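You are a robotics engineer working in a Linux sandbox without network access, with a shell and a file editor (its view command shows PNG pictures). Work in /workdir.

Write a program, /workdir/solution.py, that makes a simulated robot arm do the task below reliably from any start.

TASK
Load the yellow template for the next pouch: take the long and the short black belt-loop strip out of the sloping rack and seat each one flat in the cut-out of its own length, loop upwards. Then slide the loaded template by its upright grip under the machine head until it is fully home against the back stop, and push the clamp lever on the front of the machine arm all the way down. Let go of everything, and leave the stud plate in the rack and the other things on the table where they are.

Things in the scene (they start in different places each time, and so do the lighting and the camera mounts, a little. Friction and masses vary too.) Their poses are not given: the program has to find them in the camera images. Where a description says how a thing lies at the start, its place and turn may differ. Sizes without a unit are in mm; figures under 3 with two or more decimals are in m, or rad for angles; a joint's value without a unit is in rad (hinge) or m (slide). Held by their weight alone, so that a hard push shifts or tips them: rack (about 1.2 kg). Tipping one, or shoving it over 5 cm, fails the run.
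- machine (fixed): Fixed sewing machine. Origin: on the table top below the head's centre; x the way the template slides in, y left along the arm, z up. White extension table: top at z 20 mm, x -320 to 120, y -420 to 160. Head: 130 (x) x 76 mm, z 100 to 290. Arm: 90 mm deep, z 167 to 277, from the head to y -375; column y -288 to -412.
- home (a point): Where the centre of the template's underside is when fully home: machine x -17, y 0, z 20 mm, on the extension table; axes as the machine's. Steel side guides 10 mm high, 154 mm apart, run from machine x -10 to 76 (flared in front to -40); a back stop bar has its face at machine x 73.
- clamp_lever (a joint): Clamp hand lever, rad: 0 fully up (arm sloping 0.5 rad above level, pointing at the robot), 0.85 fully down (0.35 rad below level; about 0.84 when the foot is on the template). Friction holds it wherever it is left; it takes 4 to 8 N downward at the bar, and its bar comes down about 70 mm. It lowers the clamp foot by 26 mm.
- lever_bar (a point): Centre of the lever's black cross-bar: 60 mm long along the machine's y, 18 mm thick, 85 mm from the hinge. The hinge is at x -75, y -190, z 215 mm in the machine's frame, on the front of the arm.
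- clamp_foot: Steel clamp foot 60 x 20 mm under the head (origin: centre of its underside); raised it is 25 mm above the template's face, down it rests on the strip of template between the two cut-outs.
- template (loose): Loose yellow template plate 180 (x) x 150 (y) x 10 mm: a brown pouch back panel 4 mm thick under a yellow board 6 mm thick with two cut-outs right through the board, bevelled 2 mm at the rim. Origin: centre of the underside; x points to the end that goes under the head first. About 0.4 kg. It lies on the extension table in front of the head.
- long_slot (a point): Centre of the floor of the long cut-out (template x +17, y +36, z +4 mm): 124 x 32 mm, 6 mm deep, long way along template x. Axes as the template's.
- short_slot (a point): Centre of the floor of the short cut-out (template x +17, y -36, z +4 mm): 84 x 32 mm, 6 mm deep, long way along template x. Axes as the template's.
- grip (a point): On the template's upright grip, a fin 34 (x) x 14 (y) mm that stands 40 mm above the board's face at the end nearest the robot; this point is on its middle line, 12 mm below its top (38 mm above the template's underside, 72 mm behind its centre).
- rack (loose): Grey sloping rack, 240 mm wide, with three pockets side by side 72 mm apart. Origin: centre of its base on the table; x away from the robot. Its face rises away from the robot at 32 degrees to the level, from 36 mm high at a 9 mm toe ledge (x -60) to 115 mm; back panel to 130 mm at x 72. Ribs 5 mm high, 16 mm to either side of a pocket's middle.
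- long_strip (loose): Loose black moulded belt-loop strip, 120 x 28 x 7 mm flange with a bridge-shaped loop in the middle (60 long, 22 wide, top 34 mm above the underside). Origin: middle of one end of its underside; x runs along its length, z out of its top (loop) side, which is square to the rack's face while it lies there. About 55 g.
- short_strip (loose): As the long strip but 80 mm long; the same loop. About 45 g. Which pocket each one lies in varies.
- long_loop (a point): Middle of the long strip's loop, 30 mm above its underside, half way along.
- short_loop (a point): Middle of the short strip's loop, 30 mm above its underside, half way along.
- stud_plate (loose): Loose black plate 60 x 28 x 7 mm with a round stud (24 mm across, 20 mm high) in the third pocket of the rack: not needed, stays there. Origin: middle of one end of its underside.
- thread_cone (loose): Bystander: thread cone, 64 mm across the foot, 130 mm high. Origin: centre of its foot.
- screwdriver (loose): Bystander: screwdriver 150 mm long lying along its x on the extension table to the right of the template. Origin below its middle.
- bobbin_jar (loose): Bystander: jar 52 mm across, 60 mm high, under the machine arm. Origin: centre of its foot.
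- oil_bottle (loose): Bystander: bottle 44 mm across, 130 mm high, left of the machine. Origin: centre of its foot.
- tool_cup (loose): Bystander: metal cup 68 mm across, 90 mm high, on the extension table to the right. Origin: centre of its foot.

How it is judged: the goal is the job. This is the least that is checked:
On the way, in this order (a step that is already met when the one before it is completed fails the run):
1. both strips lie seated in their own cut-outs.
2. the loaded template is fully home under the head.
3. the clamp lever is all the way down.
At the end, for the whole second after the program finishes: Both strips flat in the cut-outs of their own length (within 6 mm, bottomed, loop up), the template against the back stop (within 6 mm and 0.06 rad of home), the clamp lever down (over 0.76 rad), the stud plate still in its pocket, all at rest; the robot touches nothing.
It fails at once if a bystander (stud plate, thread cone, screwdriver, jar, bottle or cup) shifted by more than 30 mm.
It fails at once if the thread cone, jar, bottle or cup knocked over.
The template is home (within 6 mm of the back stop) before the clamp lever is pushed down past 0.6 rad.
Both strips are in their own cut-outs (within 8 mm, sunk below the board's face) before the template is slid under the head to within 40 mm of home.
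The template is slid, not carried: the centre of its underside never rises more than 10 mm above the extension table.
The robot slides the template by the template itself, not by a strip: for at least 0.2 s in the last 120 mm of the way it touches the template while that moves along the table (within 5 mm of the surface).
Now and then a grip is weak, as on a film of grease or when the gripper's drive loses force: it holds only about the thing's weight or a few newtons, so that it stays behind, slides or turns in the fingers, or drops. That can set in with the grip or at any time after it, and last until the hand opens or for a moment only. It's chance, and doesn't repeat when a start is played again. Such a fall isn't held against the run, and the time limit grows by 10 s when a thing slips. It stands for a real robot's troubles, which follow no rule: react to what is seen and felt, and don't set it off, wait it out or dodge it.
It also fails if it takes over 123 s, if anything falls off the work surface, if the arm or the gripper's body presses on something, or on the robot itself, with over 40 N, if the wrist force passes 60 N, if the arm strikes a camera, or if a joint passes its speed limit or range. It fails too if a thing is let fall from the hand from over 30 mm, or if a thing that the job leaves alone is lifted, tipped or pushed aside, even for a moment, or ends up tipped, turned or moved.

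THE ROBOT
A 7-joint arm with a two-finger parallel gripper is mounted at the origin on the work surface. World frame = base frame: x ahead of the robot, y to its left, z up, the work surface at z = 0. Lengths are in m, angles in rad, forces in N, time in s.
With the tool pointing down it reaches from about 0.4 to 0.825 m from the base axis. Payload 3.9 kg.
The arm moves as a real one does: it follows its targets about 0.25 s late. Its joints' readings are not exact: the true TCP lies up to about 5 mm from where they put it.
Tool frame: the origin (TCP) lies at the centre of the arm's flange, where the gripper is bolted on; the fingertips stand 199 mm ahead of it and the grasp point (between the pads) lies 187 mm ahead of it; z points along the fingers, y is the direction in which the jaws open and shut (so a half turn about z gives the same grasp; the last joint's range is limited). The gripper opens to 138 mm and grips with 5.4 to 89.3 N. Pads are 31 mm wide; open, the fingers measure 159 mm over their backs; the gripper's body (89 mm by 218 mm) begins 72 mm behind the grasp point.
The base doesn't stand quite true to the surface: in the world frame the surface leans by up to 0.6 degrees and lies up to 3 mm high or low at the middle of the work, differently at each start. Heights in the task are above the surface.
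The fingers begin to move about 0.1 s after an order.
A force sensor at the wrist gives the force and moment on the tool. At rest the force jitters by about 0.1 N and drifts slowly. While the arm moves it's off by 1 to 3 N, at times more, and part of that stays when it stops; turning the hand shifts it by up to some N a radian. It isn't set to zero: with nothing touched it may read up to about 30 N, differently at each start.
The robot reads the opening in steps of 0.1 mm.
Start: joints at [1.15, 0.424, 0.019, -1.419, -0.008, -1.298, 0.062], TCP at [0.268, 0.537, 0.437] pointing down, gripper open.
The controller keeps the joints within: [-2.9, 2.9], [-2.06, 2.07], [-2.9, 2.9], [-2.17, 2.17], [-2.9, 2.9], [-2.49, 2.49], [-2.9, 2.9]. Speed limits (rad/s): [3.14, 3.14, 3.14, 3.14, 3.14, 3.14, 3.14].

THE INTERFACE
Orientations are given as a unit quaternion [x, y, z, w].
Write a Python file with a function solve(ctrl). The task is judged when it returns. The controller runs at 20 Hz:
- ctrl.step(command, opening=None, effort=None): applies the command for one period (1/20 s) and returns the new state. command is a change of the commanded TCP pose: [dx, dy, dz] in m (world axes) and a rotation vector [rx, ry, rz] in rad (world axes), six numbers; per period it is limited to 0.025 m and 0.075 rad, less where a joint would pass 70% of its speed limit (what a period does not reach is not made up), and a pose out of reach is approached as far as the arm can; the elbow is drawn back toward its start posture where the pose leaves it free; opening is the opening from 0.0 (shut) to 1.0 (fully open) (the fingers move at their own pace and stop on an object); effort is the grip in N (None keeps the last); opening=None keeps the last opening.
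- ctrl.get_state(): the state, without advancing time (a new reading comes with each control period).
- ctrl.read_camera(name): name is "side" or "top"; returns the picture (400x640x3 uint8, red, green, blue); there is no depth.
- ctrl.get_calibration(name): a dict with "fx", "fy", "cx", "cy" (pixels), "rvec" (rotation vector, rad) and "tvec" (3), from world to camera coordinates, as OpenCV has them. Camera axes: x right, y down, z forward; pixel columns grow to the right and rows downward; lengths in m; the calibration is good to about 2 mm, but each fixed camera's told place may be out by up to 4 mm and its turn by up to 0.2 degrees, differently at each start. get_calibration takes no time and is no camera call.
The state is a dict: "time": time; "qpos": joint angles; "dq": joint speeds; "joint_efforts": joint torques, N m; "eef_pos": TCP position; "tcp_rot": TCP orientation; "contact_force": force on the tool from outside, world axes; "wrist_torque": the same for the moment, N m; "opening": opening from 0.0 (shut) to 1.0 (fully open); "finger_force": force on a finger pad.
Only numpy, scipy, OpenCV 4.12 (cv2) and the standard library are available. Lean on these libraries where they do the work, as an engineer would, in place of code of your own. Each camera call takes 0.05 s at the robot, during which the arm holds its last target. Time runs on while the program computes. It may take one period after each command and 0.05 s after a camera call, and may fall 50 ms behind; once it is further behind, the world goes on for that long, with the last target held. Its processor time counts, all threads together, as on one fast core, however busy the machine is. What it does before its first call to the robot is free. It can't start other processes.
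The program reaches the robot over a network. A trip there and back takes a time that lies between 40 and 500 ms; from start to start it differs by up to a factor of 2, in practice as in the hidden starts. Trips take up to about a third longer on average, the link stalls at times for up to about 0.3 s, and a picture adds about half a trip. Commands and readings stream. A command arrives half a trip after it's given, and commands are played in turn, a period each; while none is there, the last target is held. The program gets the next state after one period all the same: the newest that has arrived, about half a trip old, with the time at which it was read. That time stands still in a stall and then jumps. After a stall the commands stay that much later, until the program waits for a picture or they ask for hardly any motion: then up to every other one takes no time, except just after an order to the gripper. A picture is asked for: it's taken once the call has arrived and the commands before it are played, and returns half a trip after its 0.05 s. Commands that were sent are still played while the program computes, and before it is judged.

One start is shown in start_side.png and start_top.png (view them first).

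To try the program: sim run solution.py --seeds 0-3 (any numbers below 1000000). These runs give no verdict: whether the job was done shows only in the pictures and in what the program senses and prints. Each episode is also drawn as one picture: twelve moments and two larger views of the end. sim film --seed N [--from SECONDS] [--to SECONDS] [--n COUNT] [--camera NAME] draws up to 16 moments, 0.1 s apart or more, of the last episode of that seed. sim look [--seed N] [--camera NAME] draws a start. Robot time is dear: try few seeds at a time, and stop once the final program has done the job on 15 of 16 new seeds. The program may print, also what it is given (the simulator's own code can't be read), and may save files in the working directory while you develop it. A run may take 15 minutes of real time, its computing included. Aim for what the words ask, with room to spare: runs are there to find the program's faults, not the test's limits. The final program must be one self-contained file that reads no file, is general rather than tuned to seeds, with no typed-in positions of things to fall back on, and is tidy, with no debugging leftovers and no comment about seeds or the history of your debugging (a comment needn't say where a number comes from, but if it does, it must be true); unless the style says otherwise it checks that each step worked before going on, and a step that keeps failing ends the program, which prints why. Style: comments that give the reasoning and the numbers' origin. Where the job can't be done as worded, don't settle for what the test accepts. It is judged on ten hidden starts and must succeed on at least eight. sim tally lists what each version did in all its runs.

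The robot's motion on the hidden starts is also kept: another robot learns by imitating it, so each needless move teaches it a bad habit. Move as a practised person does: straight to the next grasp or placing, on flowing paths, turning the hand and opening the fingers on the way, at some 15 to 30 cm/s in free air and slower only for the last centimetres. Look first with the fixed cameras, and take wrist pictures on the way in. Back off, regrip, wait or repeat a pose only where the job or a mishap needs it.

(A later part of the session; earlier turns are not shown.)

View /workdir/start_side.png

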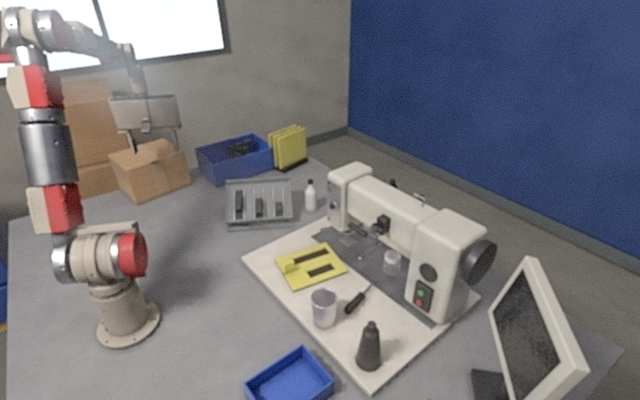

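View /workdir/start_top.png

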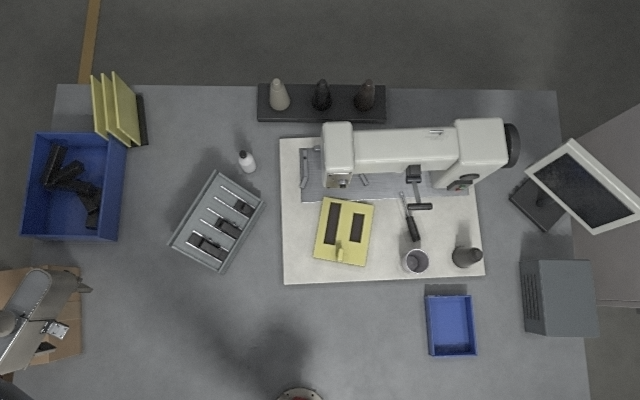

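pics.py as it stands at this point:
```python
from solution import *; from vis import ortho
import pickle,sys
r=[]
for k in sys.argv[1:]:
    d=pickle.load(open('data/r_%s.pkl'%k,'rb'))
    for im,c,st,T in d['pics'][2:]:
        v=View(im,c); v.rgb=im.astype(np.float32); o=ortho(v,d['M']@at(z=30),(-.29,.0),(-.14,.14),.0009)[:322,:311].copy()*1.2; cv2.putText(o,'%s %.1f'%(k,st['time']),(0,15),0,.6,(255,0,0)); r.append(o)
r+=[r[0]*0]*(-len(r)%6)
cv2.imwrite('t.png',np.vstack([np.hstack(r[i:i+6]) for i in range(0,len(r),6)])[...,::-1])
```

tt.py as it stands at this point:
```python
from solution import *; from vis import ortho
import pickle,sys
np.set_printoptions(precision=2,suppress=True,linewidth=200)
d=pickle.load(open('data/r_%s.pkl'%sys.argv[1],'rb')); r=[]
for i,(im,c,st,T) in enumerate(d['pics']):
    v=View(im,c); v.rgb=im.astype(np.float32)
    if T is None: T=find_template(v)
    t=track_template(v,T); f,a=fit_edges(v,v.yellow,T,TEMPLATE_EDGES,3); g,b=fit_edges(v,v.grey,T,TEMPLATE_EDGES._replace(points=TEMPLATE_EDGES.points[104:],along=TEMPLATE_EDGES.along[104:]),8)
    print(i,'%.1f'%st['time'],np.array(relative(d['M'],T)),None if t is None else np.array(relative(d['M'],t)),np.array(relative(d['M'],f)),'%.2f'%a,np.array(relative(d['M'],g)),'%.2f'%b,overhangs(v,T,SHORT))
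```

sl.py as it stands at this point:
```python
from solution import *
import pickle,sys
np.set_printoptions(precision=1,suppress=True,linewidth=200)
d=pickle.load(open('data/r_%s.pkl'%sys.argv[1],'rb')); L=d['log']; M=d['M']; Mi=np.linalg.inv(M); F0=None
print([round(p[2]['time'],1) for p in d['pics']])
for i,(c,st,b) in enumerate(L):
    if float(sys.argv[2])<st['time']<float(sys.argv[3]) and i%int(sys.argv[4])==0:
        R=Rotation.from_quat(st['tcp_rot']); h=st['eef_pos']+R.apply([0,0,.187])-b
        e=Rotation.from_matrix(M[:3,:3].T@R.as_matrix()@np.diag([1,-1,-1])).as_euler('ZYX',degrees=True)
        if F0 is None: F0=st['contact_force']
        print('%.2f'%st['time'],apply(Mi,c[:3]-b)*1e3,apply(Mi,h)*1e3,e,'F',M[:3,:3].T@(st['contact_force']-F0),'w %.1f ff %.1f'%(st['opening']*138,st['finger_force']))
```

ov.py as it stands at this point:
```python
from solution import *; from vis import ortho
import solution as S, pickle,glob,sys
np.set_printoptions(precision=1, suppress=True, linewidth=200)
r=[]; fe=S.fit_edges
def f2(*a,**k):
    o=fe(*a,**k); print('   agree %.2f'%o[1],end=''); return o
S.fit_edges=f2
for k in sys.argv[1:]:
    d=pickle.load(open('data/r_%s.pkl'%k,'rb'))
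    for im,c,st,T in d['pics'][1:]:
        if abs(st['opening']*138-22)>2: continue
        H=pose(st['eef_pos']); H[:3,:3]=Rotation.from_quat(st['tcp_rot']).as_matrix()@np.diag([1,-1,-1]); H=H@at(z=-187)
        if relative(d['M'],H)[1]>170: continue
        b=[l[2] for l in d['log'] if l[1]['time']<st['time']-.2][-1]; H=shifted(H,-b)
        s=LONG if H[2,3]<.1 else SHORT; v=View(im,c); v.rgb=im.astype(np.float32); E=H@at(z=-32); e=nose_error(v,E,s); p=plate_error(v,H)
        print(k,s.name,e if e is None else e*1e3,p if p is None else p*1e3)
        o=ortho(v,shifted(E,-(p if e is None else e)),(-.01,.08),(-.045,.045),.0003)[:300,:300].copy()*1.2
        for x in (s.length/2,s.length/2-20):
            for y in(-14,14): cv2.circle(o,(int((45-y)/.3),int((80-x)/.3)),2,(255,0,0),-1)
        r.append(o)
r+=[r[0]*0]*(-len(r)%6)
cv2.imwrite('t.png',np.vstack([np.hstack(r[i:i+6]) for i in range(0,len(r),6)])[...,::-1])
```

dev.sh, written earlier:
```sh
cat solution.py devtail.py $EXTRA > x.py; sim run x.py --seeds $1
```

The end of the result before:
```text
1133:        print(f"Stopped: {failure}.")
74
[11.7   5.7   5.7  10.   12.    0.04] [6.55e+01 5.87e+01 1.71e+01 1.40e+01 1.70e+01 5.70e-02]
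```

```bash
cd /workdir && cat >> devtail.py <<'E'
def _wrap(name):
    f=getattr(Job,name)
    def g(self,*a,**k):
        r=f(self,*a,**k); extra=''
        if name=='survey': extra=[(s.name,np.array(relative(self.machine,F)),s in self.on_side) for s,F in self.to_load.items()]
        print('%.1f'%self.arm.state['time'],name,r,'w %.1f'%self.arm.width,extra); return r
    setattr(Job,name,g)
for _n_ in 'pick load survey stand_up stayed_behind loaded_well push_home slide push_lever'.split(): _wrap(_n_)
E
EXTRA=inj_drop.py sh dev.sh 106,107,108 2>&1 | grep -v WARN; sim tally | tail -2
```

```text
seed 106: ran (48.17 s, 0.55 s of it while the program computed)
  peaks (forces smoothed over 0.04 s; joint_speed as a share of its limit): {'wrist_N': 19.13, 'joint_speed': 0.35}
  printed:
    5.4 pick True w 22.1 
    12.7 load True w 22.0 
    15.9 loaded_well True w 52.0 
    16.5 pick True w 22.0 
    INJECT drop short strip 18.1333
    18.8 load False w 10.1 
    19.1 stayed_behind False w 0.4 
    24.1 survey None w 0.4 [('short strip', array([-137.94,  134.17,   -0.04]), False)]
    29.6 pick True w 22.0 
    35.8 load True w 22.0 
    37.3 loaded_well True w 52.0 
    41.0 push_home True w 14.1 
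    43.4 slide True w 0.4 
    46.4 push_lever True w 0.4 
    id 95211 t 46.4
seed 107: ran (76.68 s, 0.94 s of it while the program computed)
  peaks (forces smoothed over 0.04 s; joint_speed as a share of its limit): {'wrist_N': 25.1, 'joint_speed': 0.4}
  printed:
    5.9 pick True w 22.1 
    INJECT drop long strip 7.85
    8.6 load False w 14.1 
    9.2 stayed_behind False w 0.4 
    14.3 survey None w 0.4 [('long strip', array([-173.34,  126.85,   -2.7 ]), True), ('short strip', array([-200.  ,  391.96,    0.87]), False)]
    34.1 stand_up None w 123.3 
    41.0 survey None w 138.0 [('long strip', array([-301.57,  258.32,    0.24]), False), ('short strip', array([-200.  ,  391.96,    0.87]), False)]
    45.5 pick True w 22.0 
    51.6 load True w 22.0 
    54.9 loaded_well True w 52.0 
    55.6 pick True w 22.4 
    62.3 load True w 22.0 
    64.1 loaded_well True w 52.0 
    69.2 push_home True w 14.0 
    71.8 slide True w 0.4 
    74.6 push_lever True w 0.4 
    id 96474 t 74.6
seed 108: ran (69.24 s, 0.62 s of it while the program computed)
  peaks (forces smoothed over 0.04 s; joint_speed as a share of its limit): {'wrist_N': 25.01, 'joint_speed': 0.41}
  printed:
    5.9 pick True w 22.0 
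    INJECT drop long strip 7.5167
    9.4 load False w 0.4 
    9.9 stayed_behind False w 0.4 
    14.7 survey None w 0.4 [('short strip', array([-364.89,  380.68,    1.08]), False), ('long strip', array([-193.38,  126.9 ,    0.36]), False)]
    19.9 pick True w 22.0 
    25.8 load True w 22.0 
    29.3 loaded_well True w 52.0 
    30.0 pick True w 22.0 
    36.5 load True w 22.0 
    38.4 loaded_well False w 52.0 
    38.4 slide False w 52.0 
    43.7 survey None w 52.0 [('short strip', array([-150.78,  -56.6 ,    0.22]), False)]
    49.7 pick True w 22.0 
    55.3 load True w 22.0 
    57.1 loaded_well True w 52.0 
    62.0 push_home True w 14.1 
    64.6 slide True w 0.4 
    67.2 push_lever True w 0.4 
    id 95140 t 67.2
seed 106 drawn, picture: /workdir/pics/film_39_106.png
seed 107 drawn, picture: /workdir/pics/film_39_107.png
seed 108 drawn, picture: /workdir/pics/film_39_108.png
3 run
version 14, x.py: 3 runs, on seeds 106-108; peak wrist force 25 N, highest fall 29 mm, largest shift of a thing to be left alone 1 mm
The program as it stands hasn't run.
```

```bash
cd /workdir && python3 pics.py 95140 2>/dev/null; python3 tt.py 95140 | cut -c1-36,120-; python3 sl.py 95140 33 37.5 2 | cut -c1-120; cp t.png u.png; python3 ov.py 95140 2>&1 | grep -v WARN
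```

View /workdir/u.png

```text
0 0.4 [-178.17  -25.36    0.22] [-17 [ 0.06 -0.54  0.01 -0.2 ]
1 4.1 [-178.17  -25.36    0.22] [-17 [ 0.02 -0.5   0.04 -0.24]
2 9.4 [-178.17  -25.36    0.22] [-17 [-0.17 -0.43   nan   nan]
3 9.9 [-178.17  -25.36    0.22] [-17 [-0.12 -0.5    nan   nan]
4 14.7 [-178.17  -25.36    0.22] [-10 [-0.05 -0.43  0.02 -0.29]
5 22.5 [-178.17  -25.34    0.22] [-16 [-0.12 -0.51   nan   nan]
6 29.3 [-178.17  -25.34    0.22] [-19 [ 0.03 -0.53 -0.04 -0.26]
7 33.6 [-178.    -25.16    0.22] [-18 [ 0.21 -0.76   nan   nan]
8 38.4 [-178.    -25.16    0.22] [-15 [1.14 3.29 0.16 0.32]
9 43.7 [-176.99  -24.92    0.22] [-15 [0.82 2.22 0.17 1.42]
10 52.3 [-178.07  -25.3     0.22] [-46 [ 0.18 -0.51   nan   nan]
11 57.1 [-178.07  -25.3     0.22] [-88 [1.21 0.39 0.35 1.  ]
12 64.6 [-177.73  -25.02    0.22] Noan]
13 67.8 [-177.73  -25.02    0.22] No
[0.4, 4.1, 9.4, 9.9, 14.7, 22.5, 29.3, 33.6, 38.4, 43.7, 52.3, 57.1, 64.6, 67.8]
33.06 [-180.6   63.4  125.5] [-181.5   63.9  125.3] [ 12.8 -20.    0. ] F [0. 0. 0.] w 22.0 ff 8.0
33.68 [-186.5   61.6  125.5] [-186.2   61.6  124.8] [ 12.7 -20.   -0. ] F [0.4 0.3 0.3] w 22.0 ff 8.0
33.79 [-185.5   57.9  124.6] [-186.1   61.6  124.7] [ 12.8 -20.   -0. ] F [0.3 0.2 0.3] w 22.0 ff 8.0
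33.89 [-182.6   47.3  122.2] [-186.1   61.6  124.7] [ 12.8 -20.   -0. ] F [0.3 0.1 0.3] w 22.0 ff 8.0
33.99 [-178.    30.2  118.4] [-186.1   61.7  124.7] [ 12.8 -20.   -0. ] F [0.3 0.1 0.4] w 22.0 ff 8.0
34.08 [-172.5    9.8  113.8] [-186.1   61.5  124.7] [ 12.8 -20.   -0.1] F [ 0.3 -0.1  0.1] w 22.0 ff 8.0
34.19 [-167.2   -9.5  109.4] [-187.1   61.   125.2] [ 12.9 -19.4   0. ] F [-0.9 -0.1  0.5] w 22.0 ff 8.0
34.28 [-163.2  -24.5  105.6] [-185.    61.3  124.9] [ 13.5 -17.8   0.1] F [-0.1  2.   0.5] w 22.0 ff 8.0
34.37 [-160.1  -36.7   99.1] [-182.1   53.   122.9] [ 13.5 -15.1   0.1] F [-1.3 -0.   0.5] w 22.0 ff 8.0
34.49 [-157.8  -46.7   90.3] [-175.5   34.5  118.3] [13.5 -9.3  0.1] F [ 0.9 -1.1  1.7] w 22.0 ff 8.0
34.59 [-156.1  -54.3   82.5] [-169.6   16.7  114. ] [13.5 -3.8  0. ] F [-0.2  0.5 -0.7] w 22.0 ff 8.0
34.69 [-155.5  -56.9   75.9] [-164.5   -0.1  109.7] [13.5  1.1 -0. ] F [-0.3  0.4  1.1] w 22.0 ff 8.0
34.79 [-155.5  -57.    70.6] [-158.2  -15.4  104.8] [13.4  4.5 -0.2] F [ 2.3 -0.2  1. ] w 22.0 ff 8.0
34.89 [-155.5  -57.    68.7] [-155.9  -28.4   98.3] [13.2  7.  -0.2] F [ 2.2 -0.2  0.5] w 22.0 ff 8.0
34.99 [-155.5  -57.    67.7] [-155.1  -39.6   91.1] [13.1  8.4 -0.2] F [0.4 0.1 0.8] w 22.0 ff 8.0
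35.08 [-155.5  -57.    66.7] [-155.1  -48.5   84.5] [12.8  9.1 -0.1] F [ 0.4 -0.6  0.2] w 22.0 ff 8.0
35.18 [-155.5  -57.    65.7] [-156.8  -56.8   78.2] [12.4  9.7 -0. ] F [-0.2  0.6 -0.3] w 22.0 ff 8.0
35.29 [-155.5  -57.    64.7] [-155.5  -58.8   73.7] [12.5  9.8 -0. ] F [ 0.6  0.5 -0.2] w 22.0 ff 8.0
35.39 [-155.5  -57.    63.7] [-153.7  -56.5   71.2] [12.8  9.7 -0. ] F [-0.1  0.4 -0.1] w 22.0 ff 8.0
35.49 [-155.5  -57.    62.7] [-152.   -54.7   70. ] [13.   9.6 -0.1] F [ 0.2  0.7 -0.6] w 22.0 ff 8.0
35.58 [-155.5  -57.    61.7] [-151.4  -52.9   68.8] [13.2  9.6 -0.1] F [ 0.9  0.1 -0.1] w 22.0 ff 8.0
35.68 [-155.5  -57.    60.7] [-153.   -53.3   66.6] [13.1  9.8 -0. ] F [ 0.4  0.6 -0.3] w 22.0 ff 8.0
35.78 [-155.5  -57.    59.7] [-154.2  -55.8   65.1] [12.9  9.9 -0. ] F [0.7 0.5 0. ] w 22.0 ff 8.0
35.89 [-155.5  -57.    58.7] [-155.   -57.    63.5] [12.8 10.  -0. ] F [ 0.2  0.1 -0.1] w 22.0 ff 8.0
35.98 [-155.5  -57.    57.7] [-155.4  -57.3   62.3] [12.8 10.   0. ] F [0.2 0.1 0.1] w 22.0 ff 8.0
36.09 [-155.5  -57.    56.7] [-155.6  -57.4   61. ] [12.7 10.   0. ] F [0.2 0.4 0. ] w 22.0 ff 8.0
36.17 [-155.5  -57.    55.7] [-155.7  -57.3   60. ] [12.7 10.1  0. ] F [ 0.6  0.1 -0. ] w 22.0 ff 8.0
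36.27 [-155.5  -57.    54.7] [-155.7  -57.3   59.3] [12.7 10.1  0. ] F [0.6 0.4 3. ] w 22.0 ff 8.0
36.38 [-155.5  -57.    53.7] [-155.   -57.    58.4] [12.8 10.  -0.1] F [ 1.2 -0.1  3.7] w 22.0 ff 8.0
36.49 [-155.5  -57.    52.7] [-155.   -57.    58.2] [12.8 10.  -0. ] F [ 0.4  1.3 11.4] w 22.0 ff 8.0
36.58 [-152.4  -56.1   53.2] [-152.   -56.2   58.1] [12.8 10.1 -0. ] F [ 1.2  1.6 14.9] w 22.0 ff 8.0
36.58 [-151.   -55.8   61.8] [-152.   -56.2   58.1] [12.8 10.1 -0. ] F [ 1.2  1.6 14.9] w 22.0 ff 8.0
36.78 [-151.5  -51.1   75.3] [-152.1  -56.3   56.9] [12.9 10.1 -0. ] F [ 1.8  1.3 17.2] w 22.0 ff 8.0
36.88 [-162.6  -39.4   82. ] [-152.1  -56.3   56.1] [12.9 10.1 -0. ] F [ 1.4  1.9 17.4] w 22.0 ff 8.0
36.99 [-182.   -30.1   84.5] [-152.1  -56.3   55.6] [12.9 10.1 -0. ] F [ 1.5  1.7 17.3] w 22.0 ff 8.0
37.08 [-202.9  -30.7   87.3] [-153.1  -55.6   51.2] [12.8 10.1  0.1] F [-0.3  1.  -3.6] w 34.9 ff 0.0
37.18 [-223.9  -35.5   90.2] [-152.3  -56.1   51.9] [12.8 10.  -0. ] F [2.5 0.6 2.7] w 49.7 ff 0.0
37.29 [-242.2  -39.6   92.6] [-156.4  -54.9   55.4] [12.7 10.6  0.2] F [ 1.3  0.6 -0.5] w 51.8 ff 0.0
37.39 [-252.6  -42.    89.9] [-155.5  -53.7   66.7] [12.4  9.9  0.1] F [ 3.4 -0.1  0. ] w 51.9 ff 0.0
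37.48 [-253.9  -42.3   79.8] [-161.1  -51.8   76.5] [12.2  8.5 -0.3] F [ 1.3 -2.3  2.9] w 52.0 ff 0.0
   agree 1.00   agree 0.4795140 long strip [-1.3  0.6 -0. ] [1.5 0.9 0. ]
   agree 1.00   agree 0.4695140 short strip [0.3 0.4 0. ] [3.3 0.3 0. ]
   agree 1.00   agree 0.5395140 short strip [-1.  -1.5 -0. ] [-0.8 -1.7  0. ]
```

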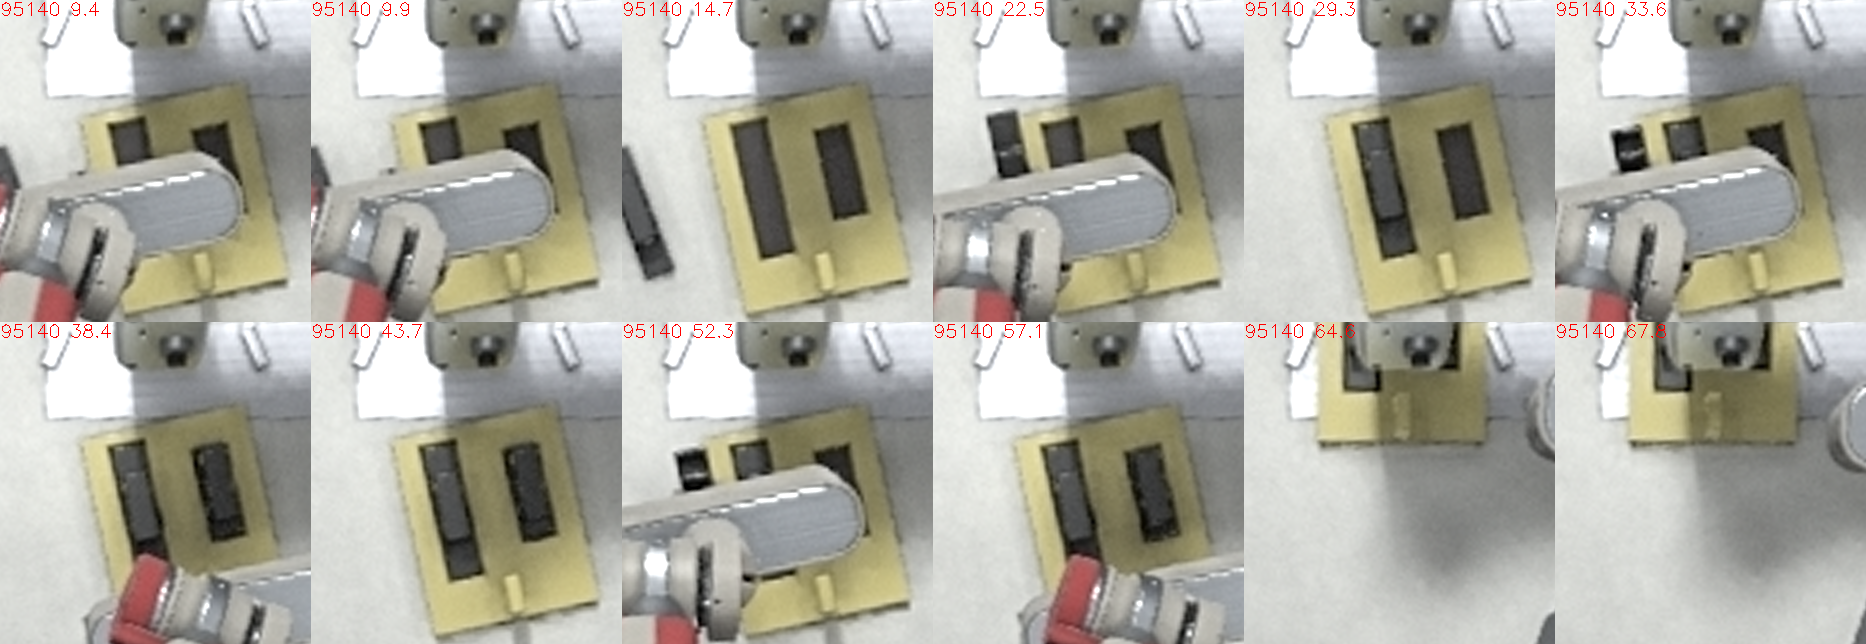

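```bash
cd /workdir && sim run solution.py --seeds 200-203 2>&1 | tee f1.txt; cat > ends.py <<'E'
import cv2,sys,re,numpy as np
rows=[]
for f in re.findall(r'picture: (\S+)',open(sys.argv[1]).read()):
    a=cv2.imread(f); top=a[675:,:600]; side=a[675:,600:]
    s=cv2.resize(side[130:330,150:450],(750,500),interpolation=cv2.INTER_CUBIC); t=cv2.resize(top[110:310,90:390],(750,500),interpolation=cv2.INTER_CUBIC)
    o=np.hstack([t,s]); cv2.putText(o,f[-7:-4],(5,25),0,.9,(0,0,255),2); rows.append(o)
cv2.imwrite('t.png',np.vstack(rows))
E
python3 ends.py f1.txt
```

View /workdir/t.png

```text
seed 200: ran (59.53 s, 0.4 s of it while the program computed)
  peaks (forces smoothed over 0.04 s; joint_speed as a share of its limit): {'wrist_N': 23.87, 'joint_speed': 0.41}
seed 201: ran (38.26 s, 0.34 s of it while the program computed)
  peaks (forces smoothed over 0.04 s; joint_speed as a share of its limit): {'wrist_N': 23.95, 'joint_speed': 0.37}
seed 202: ran (35.46 s, 0.32 s of it while the program computed)
  peaks (forces smoothed over 0.04 s; joint_speed as a share of its limit): {'wrist_N': 21.79, 'joint_speed': 0.38}
seed 203: ran (38.11 s, 0.39 s of it while the program computed)
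  peaks (forces smoothed over 0.04 s; joint_speed as a share of its limit): {'wrist_N': 26.37, 'joint_speed': 0.43}
seed 200 drawn, picture: /workdir/pics/film_43_200.png
seed 201 drawn, picture: /workdir/pics/film_43_201.png
seed 202 drawn, picture: /workdir/pics/film_43_202.png
seed 203 drawn, picture: /workdir/pics/film_43_203.png
4 run
```

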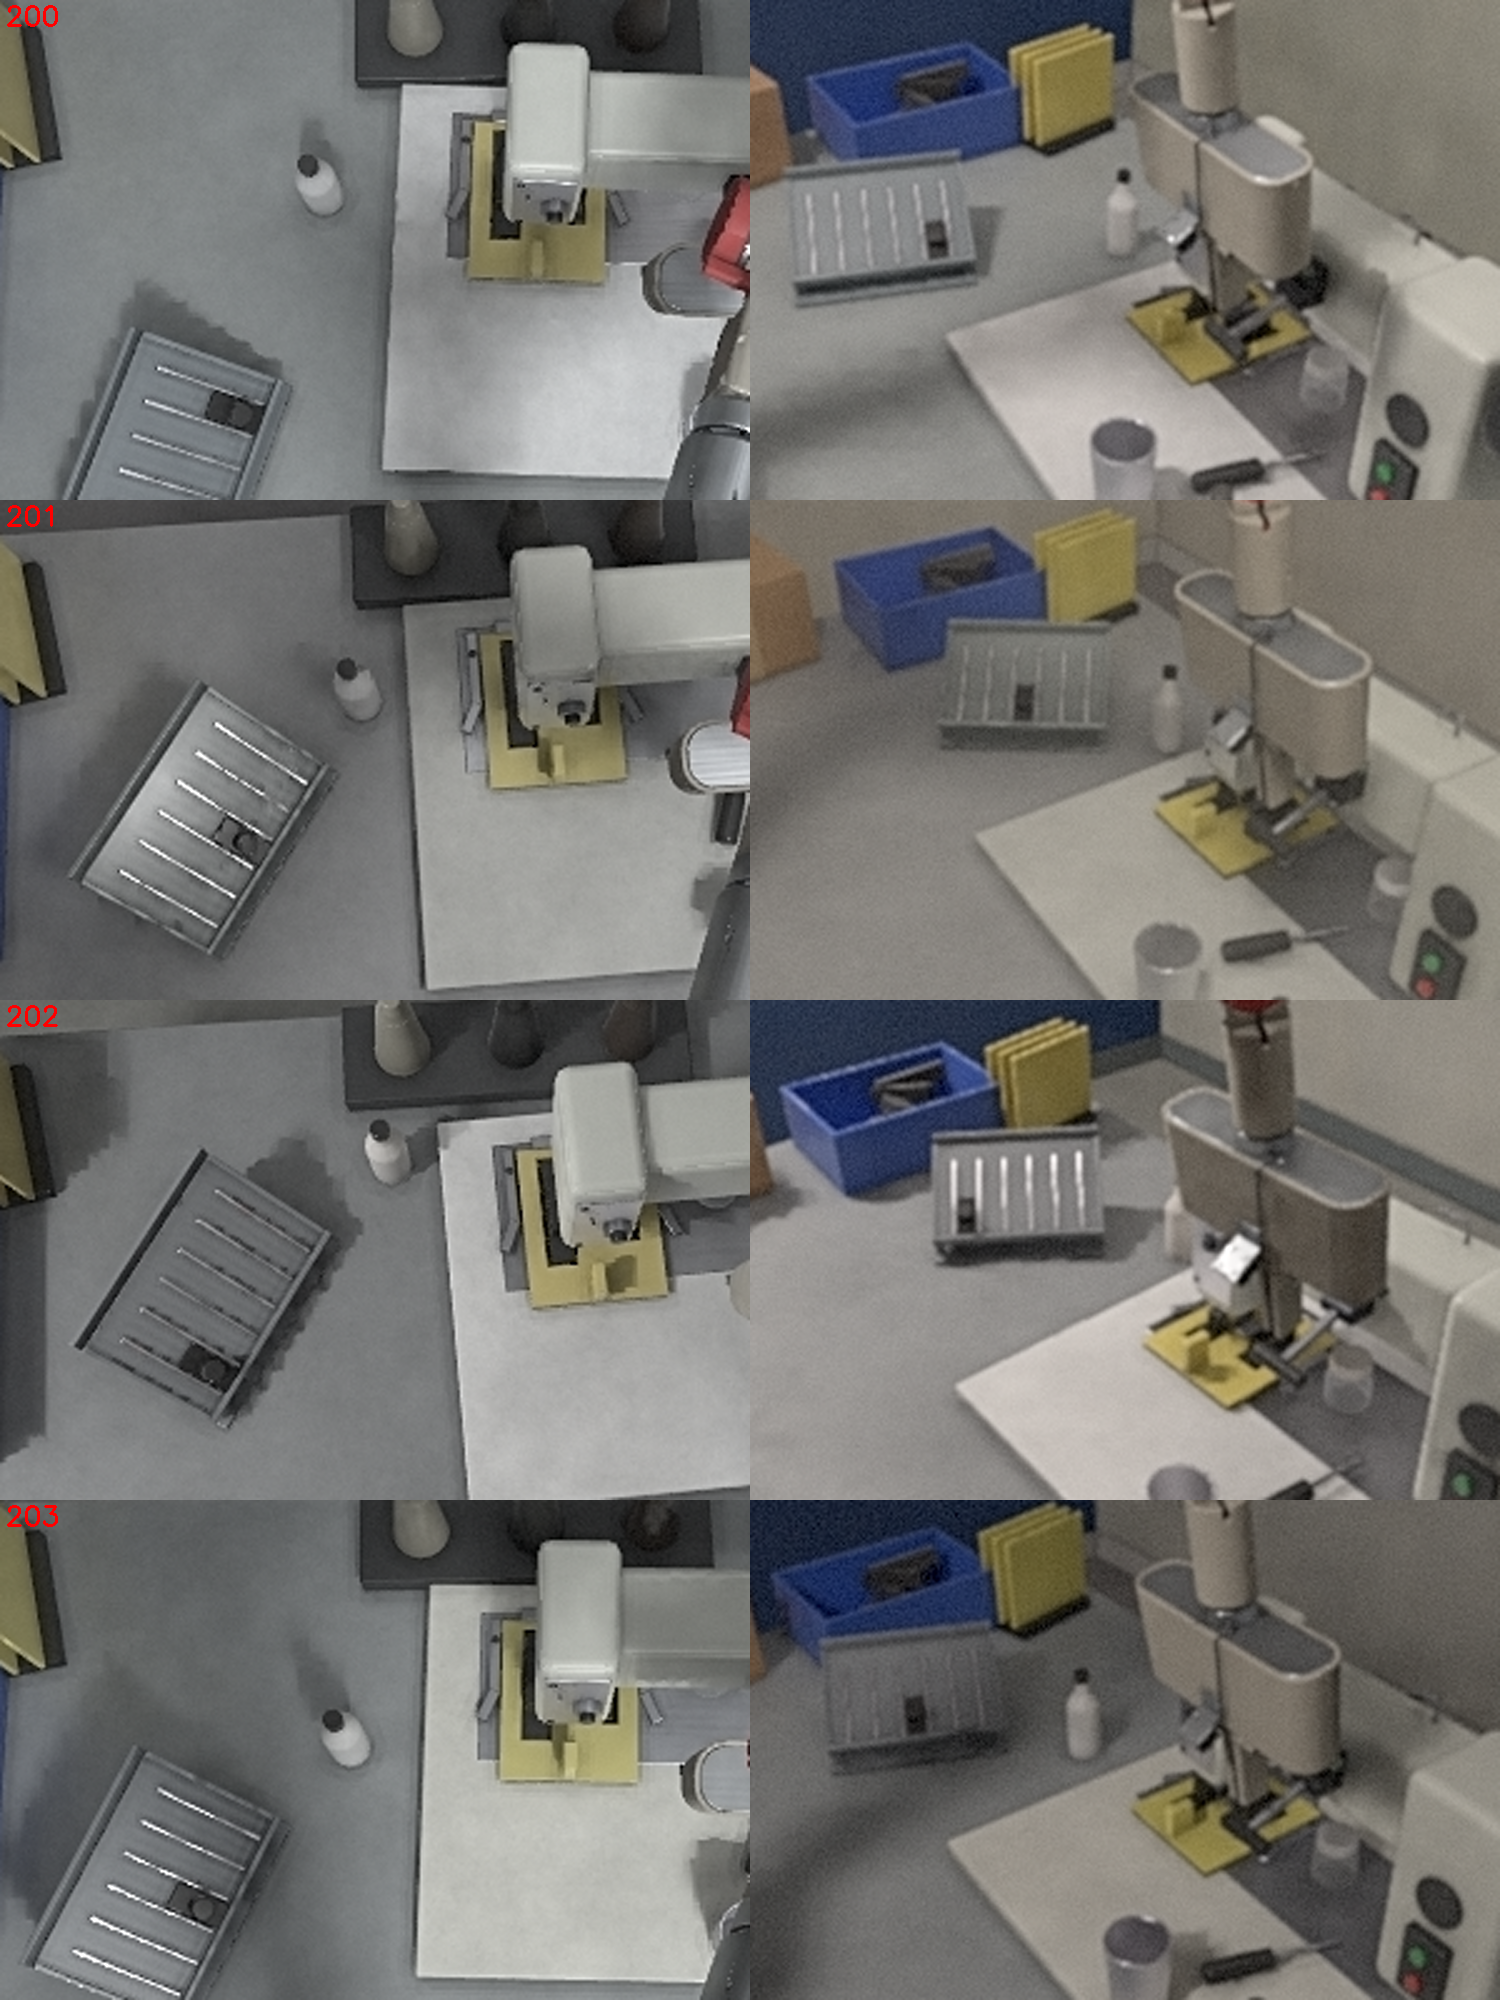

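```bash
cd /workdir && sim film --seed 200 --from 5 --to 52 --n 16 --camera top; sim tally | tail -2
```

```text
picture: /workdir/pics/part_3_200.png
version 14, x.py: 3 runs, on seeds 106-108; peak wrist force 25 N, highest fall 29 mm, largest shift of a thing to be left alone 1 mm
version 15, solution.py as it stands: 4 runs, on seeds 200-203; peak wrist force 26 N, highest fall 1 mm, largest shift of a thing to be left alone 4 mm
```

View /workdir/pics/part_3_200.png

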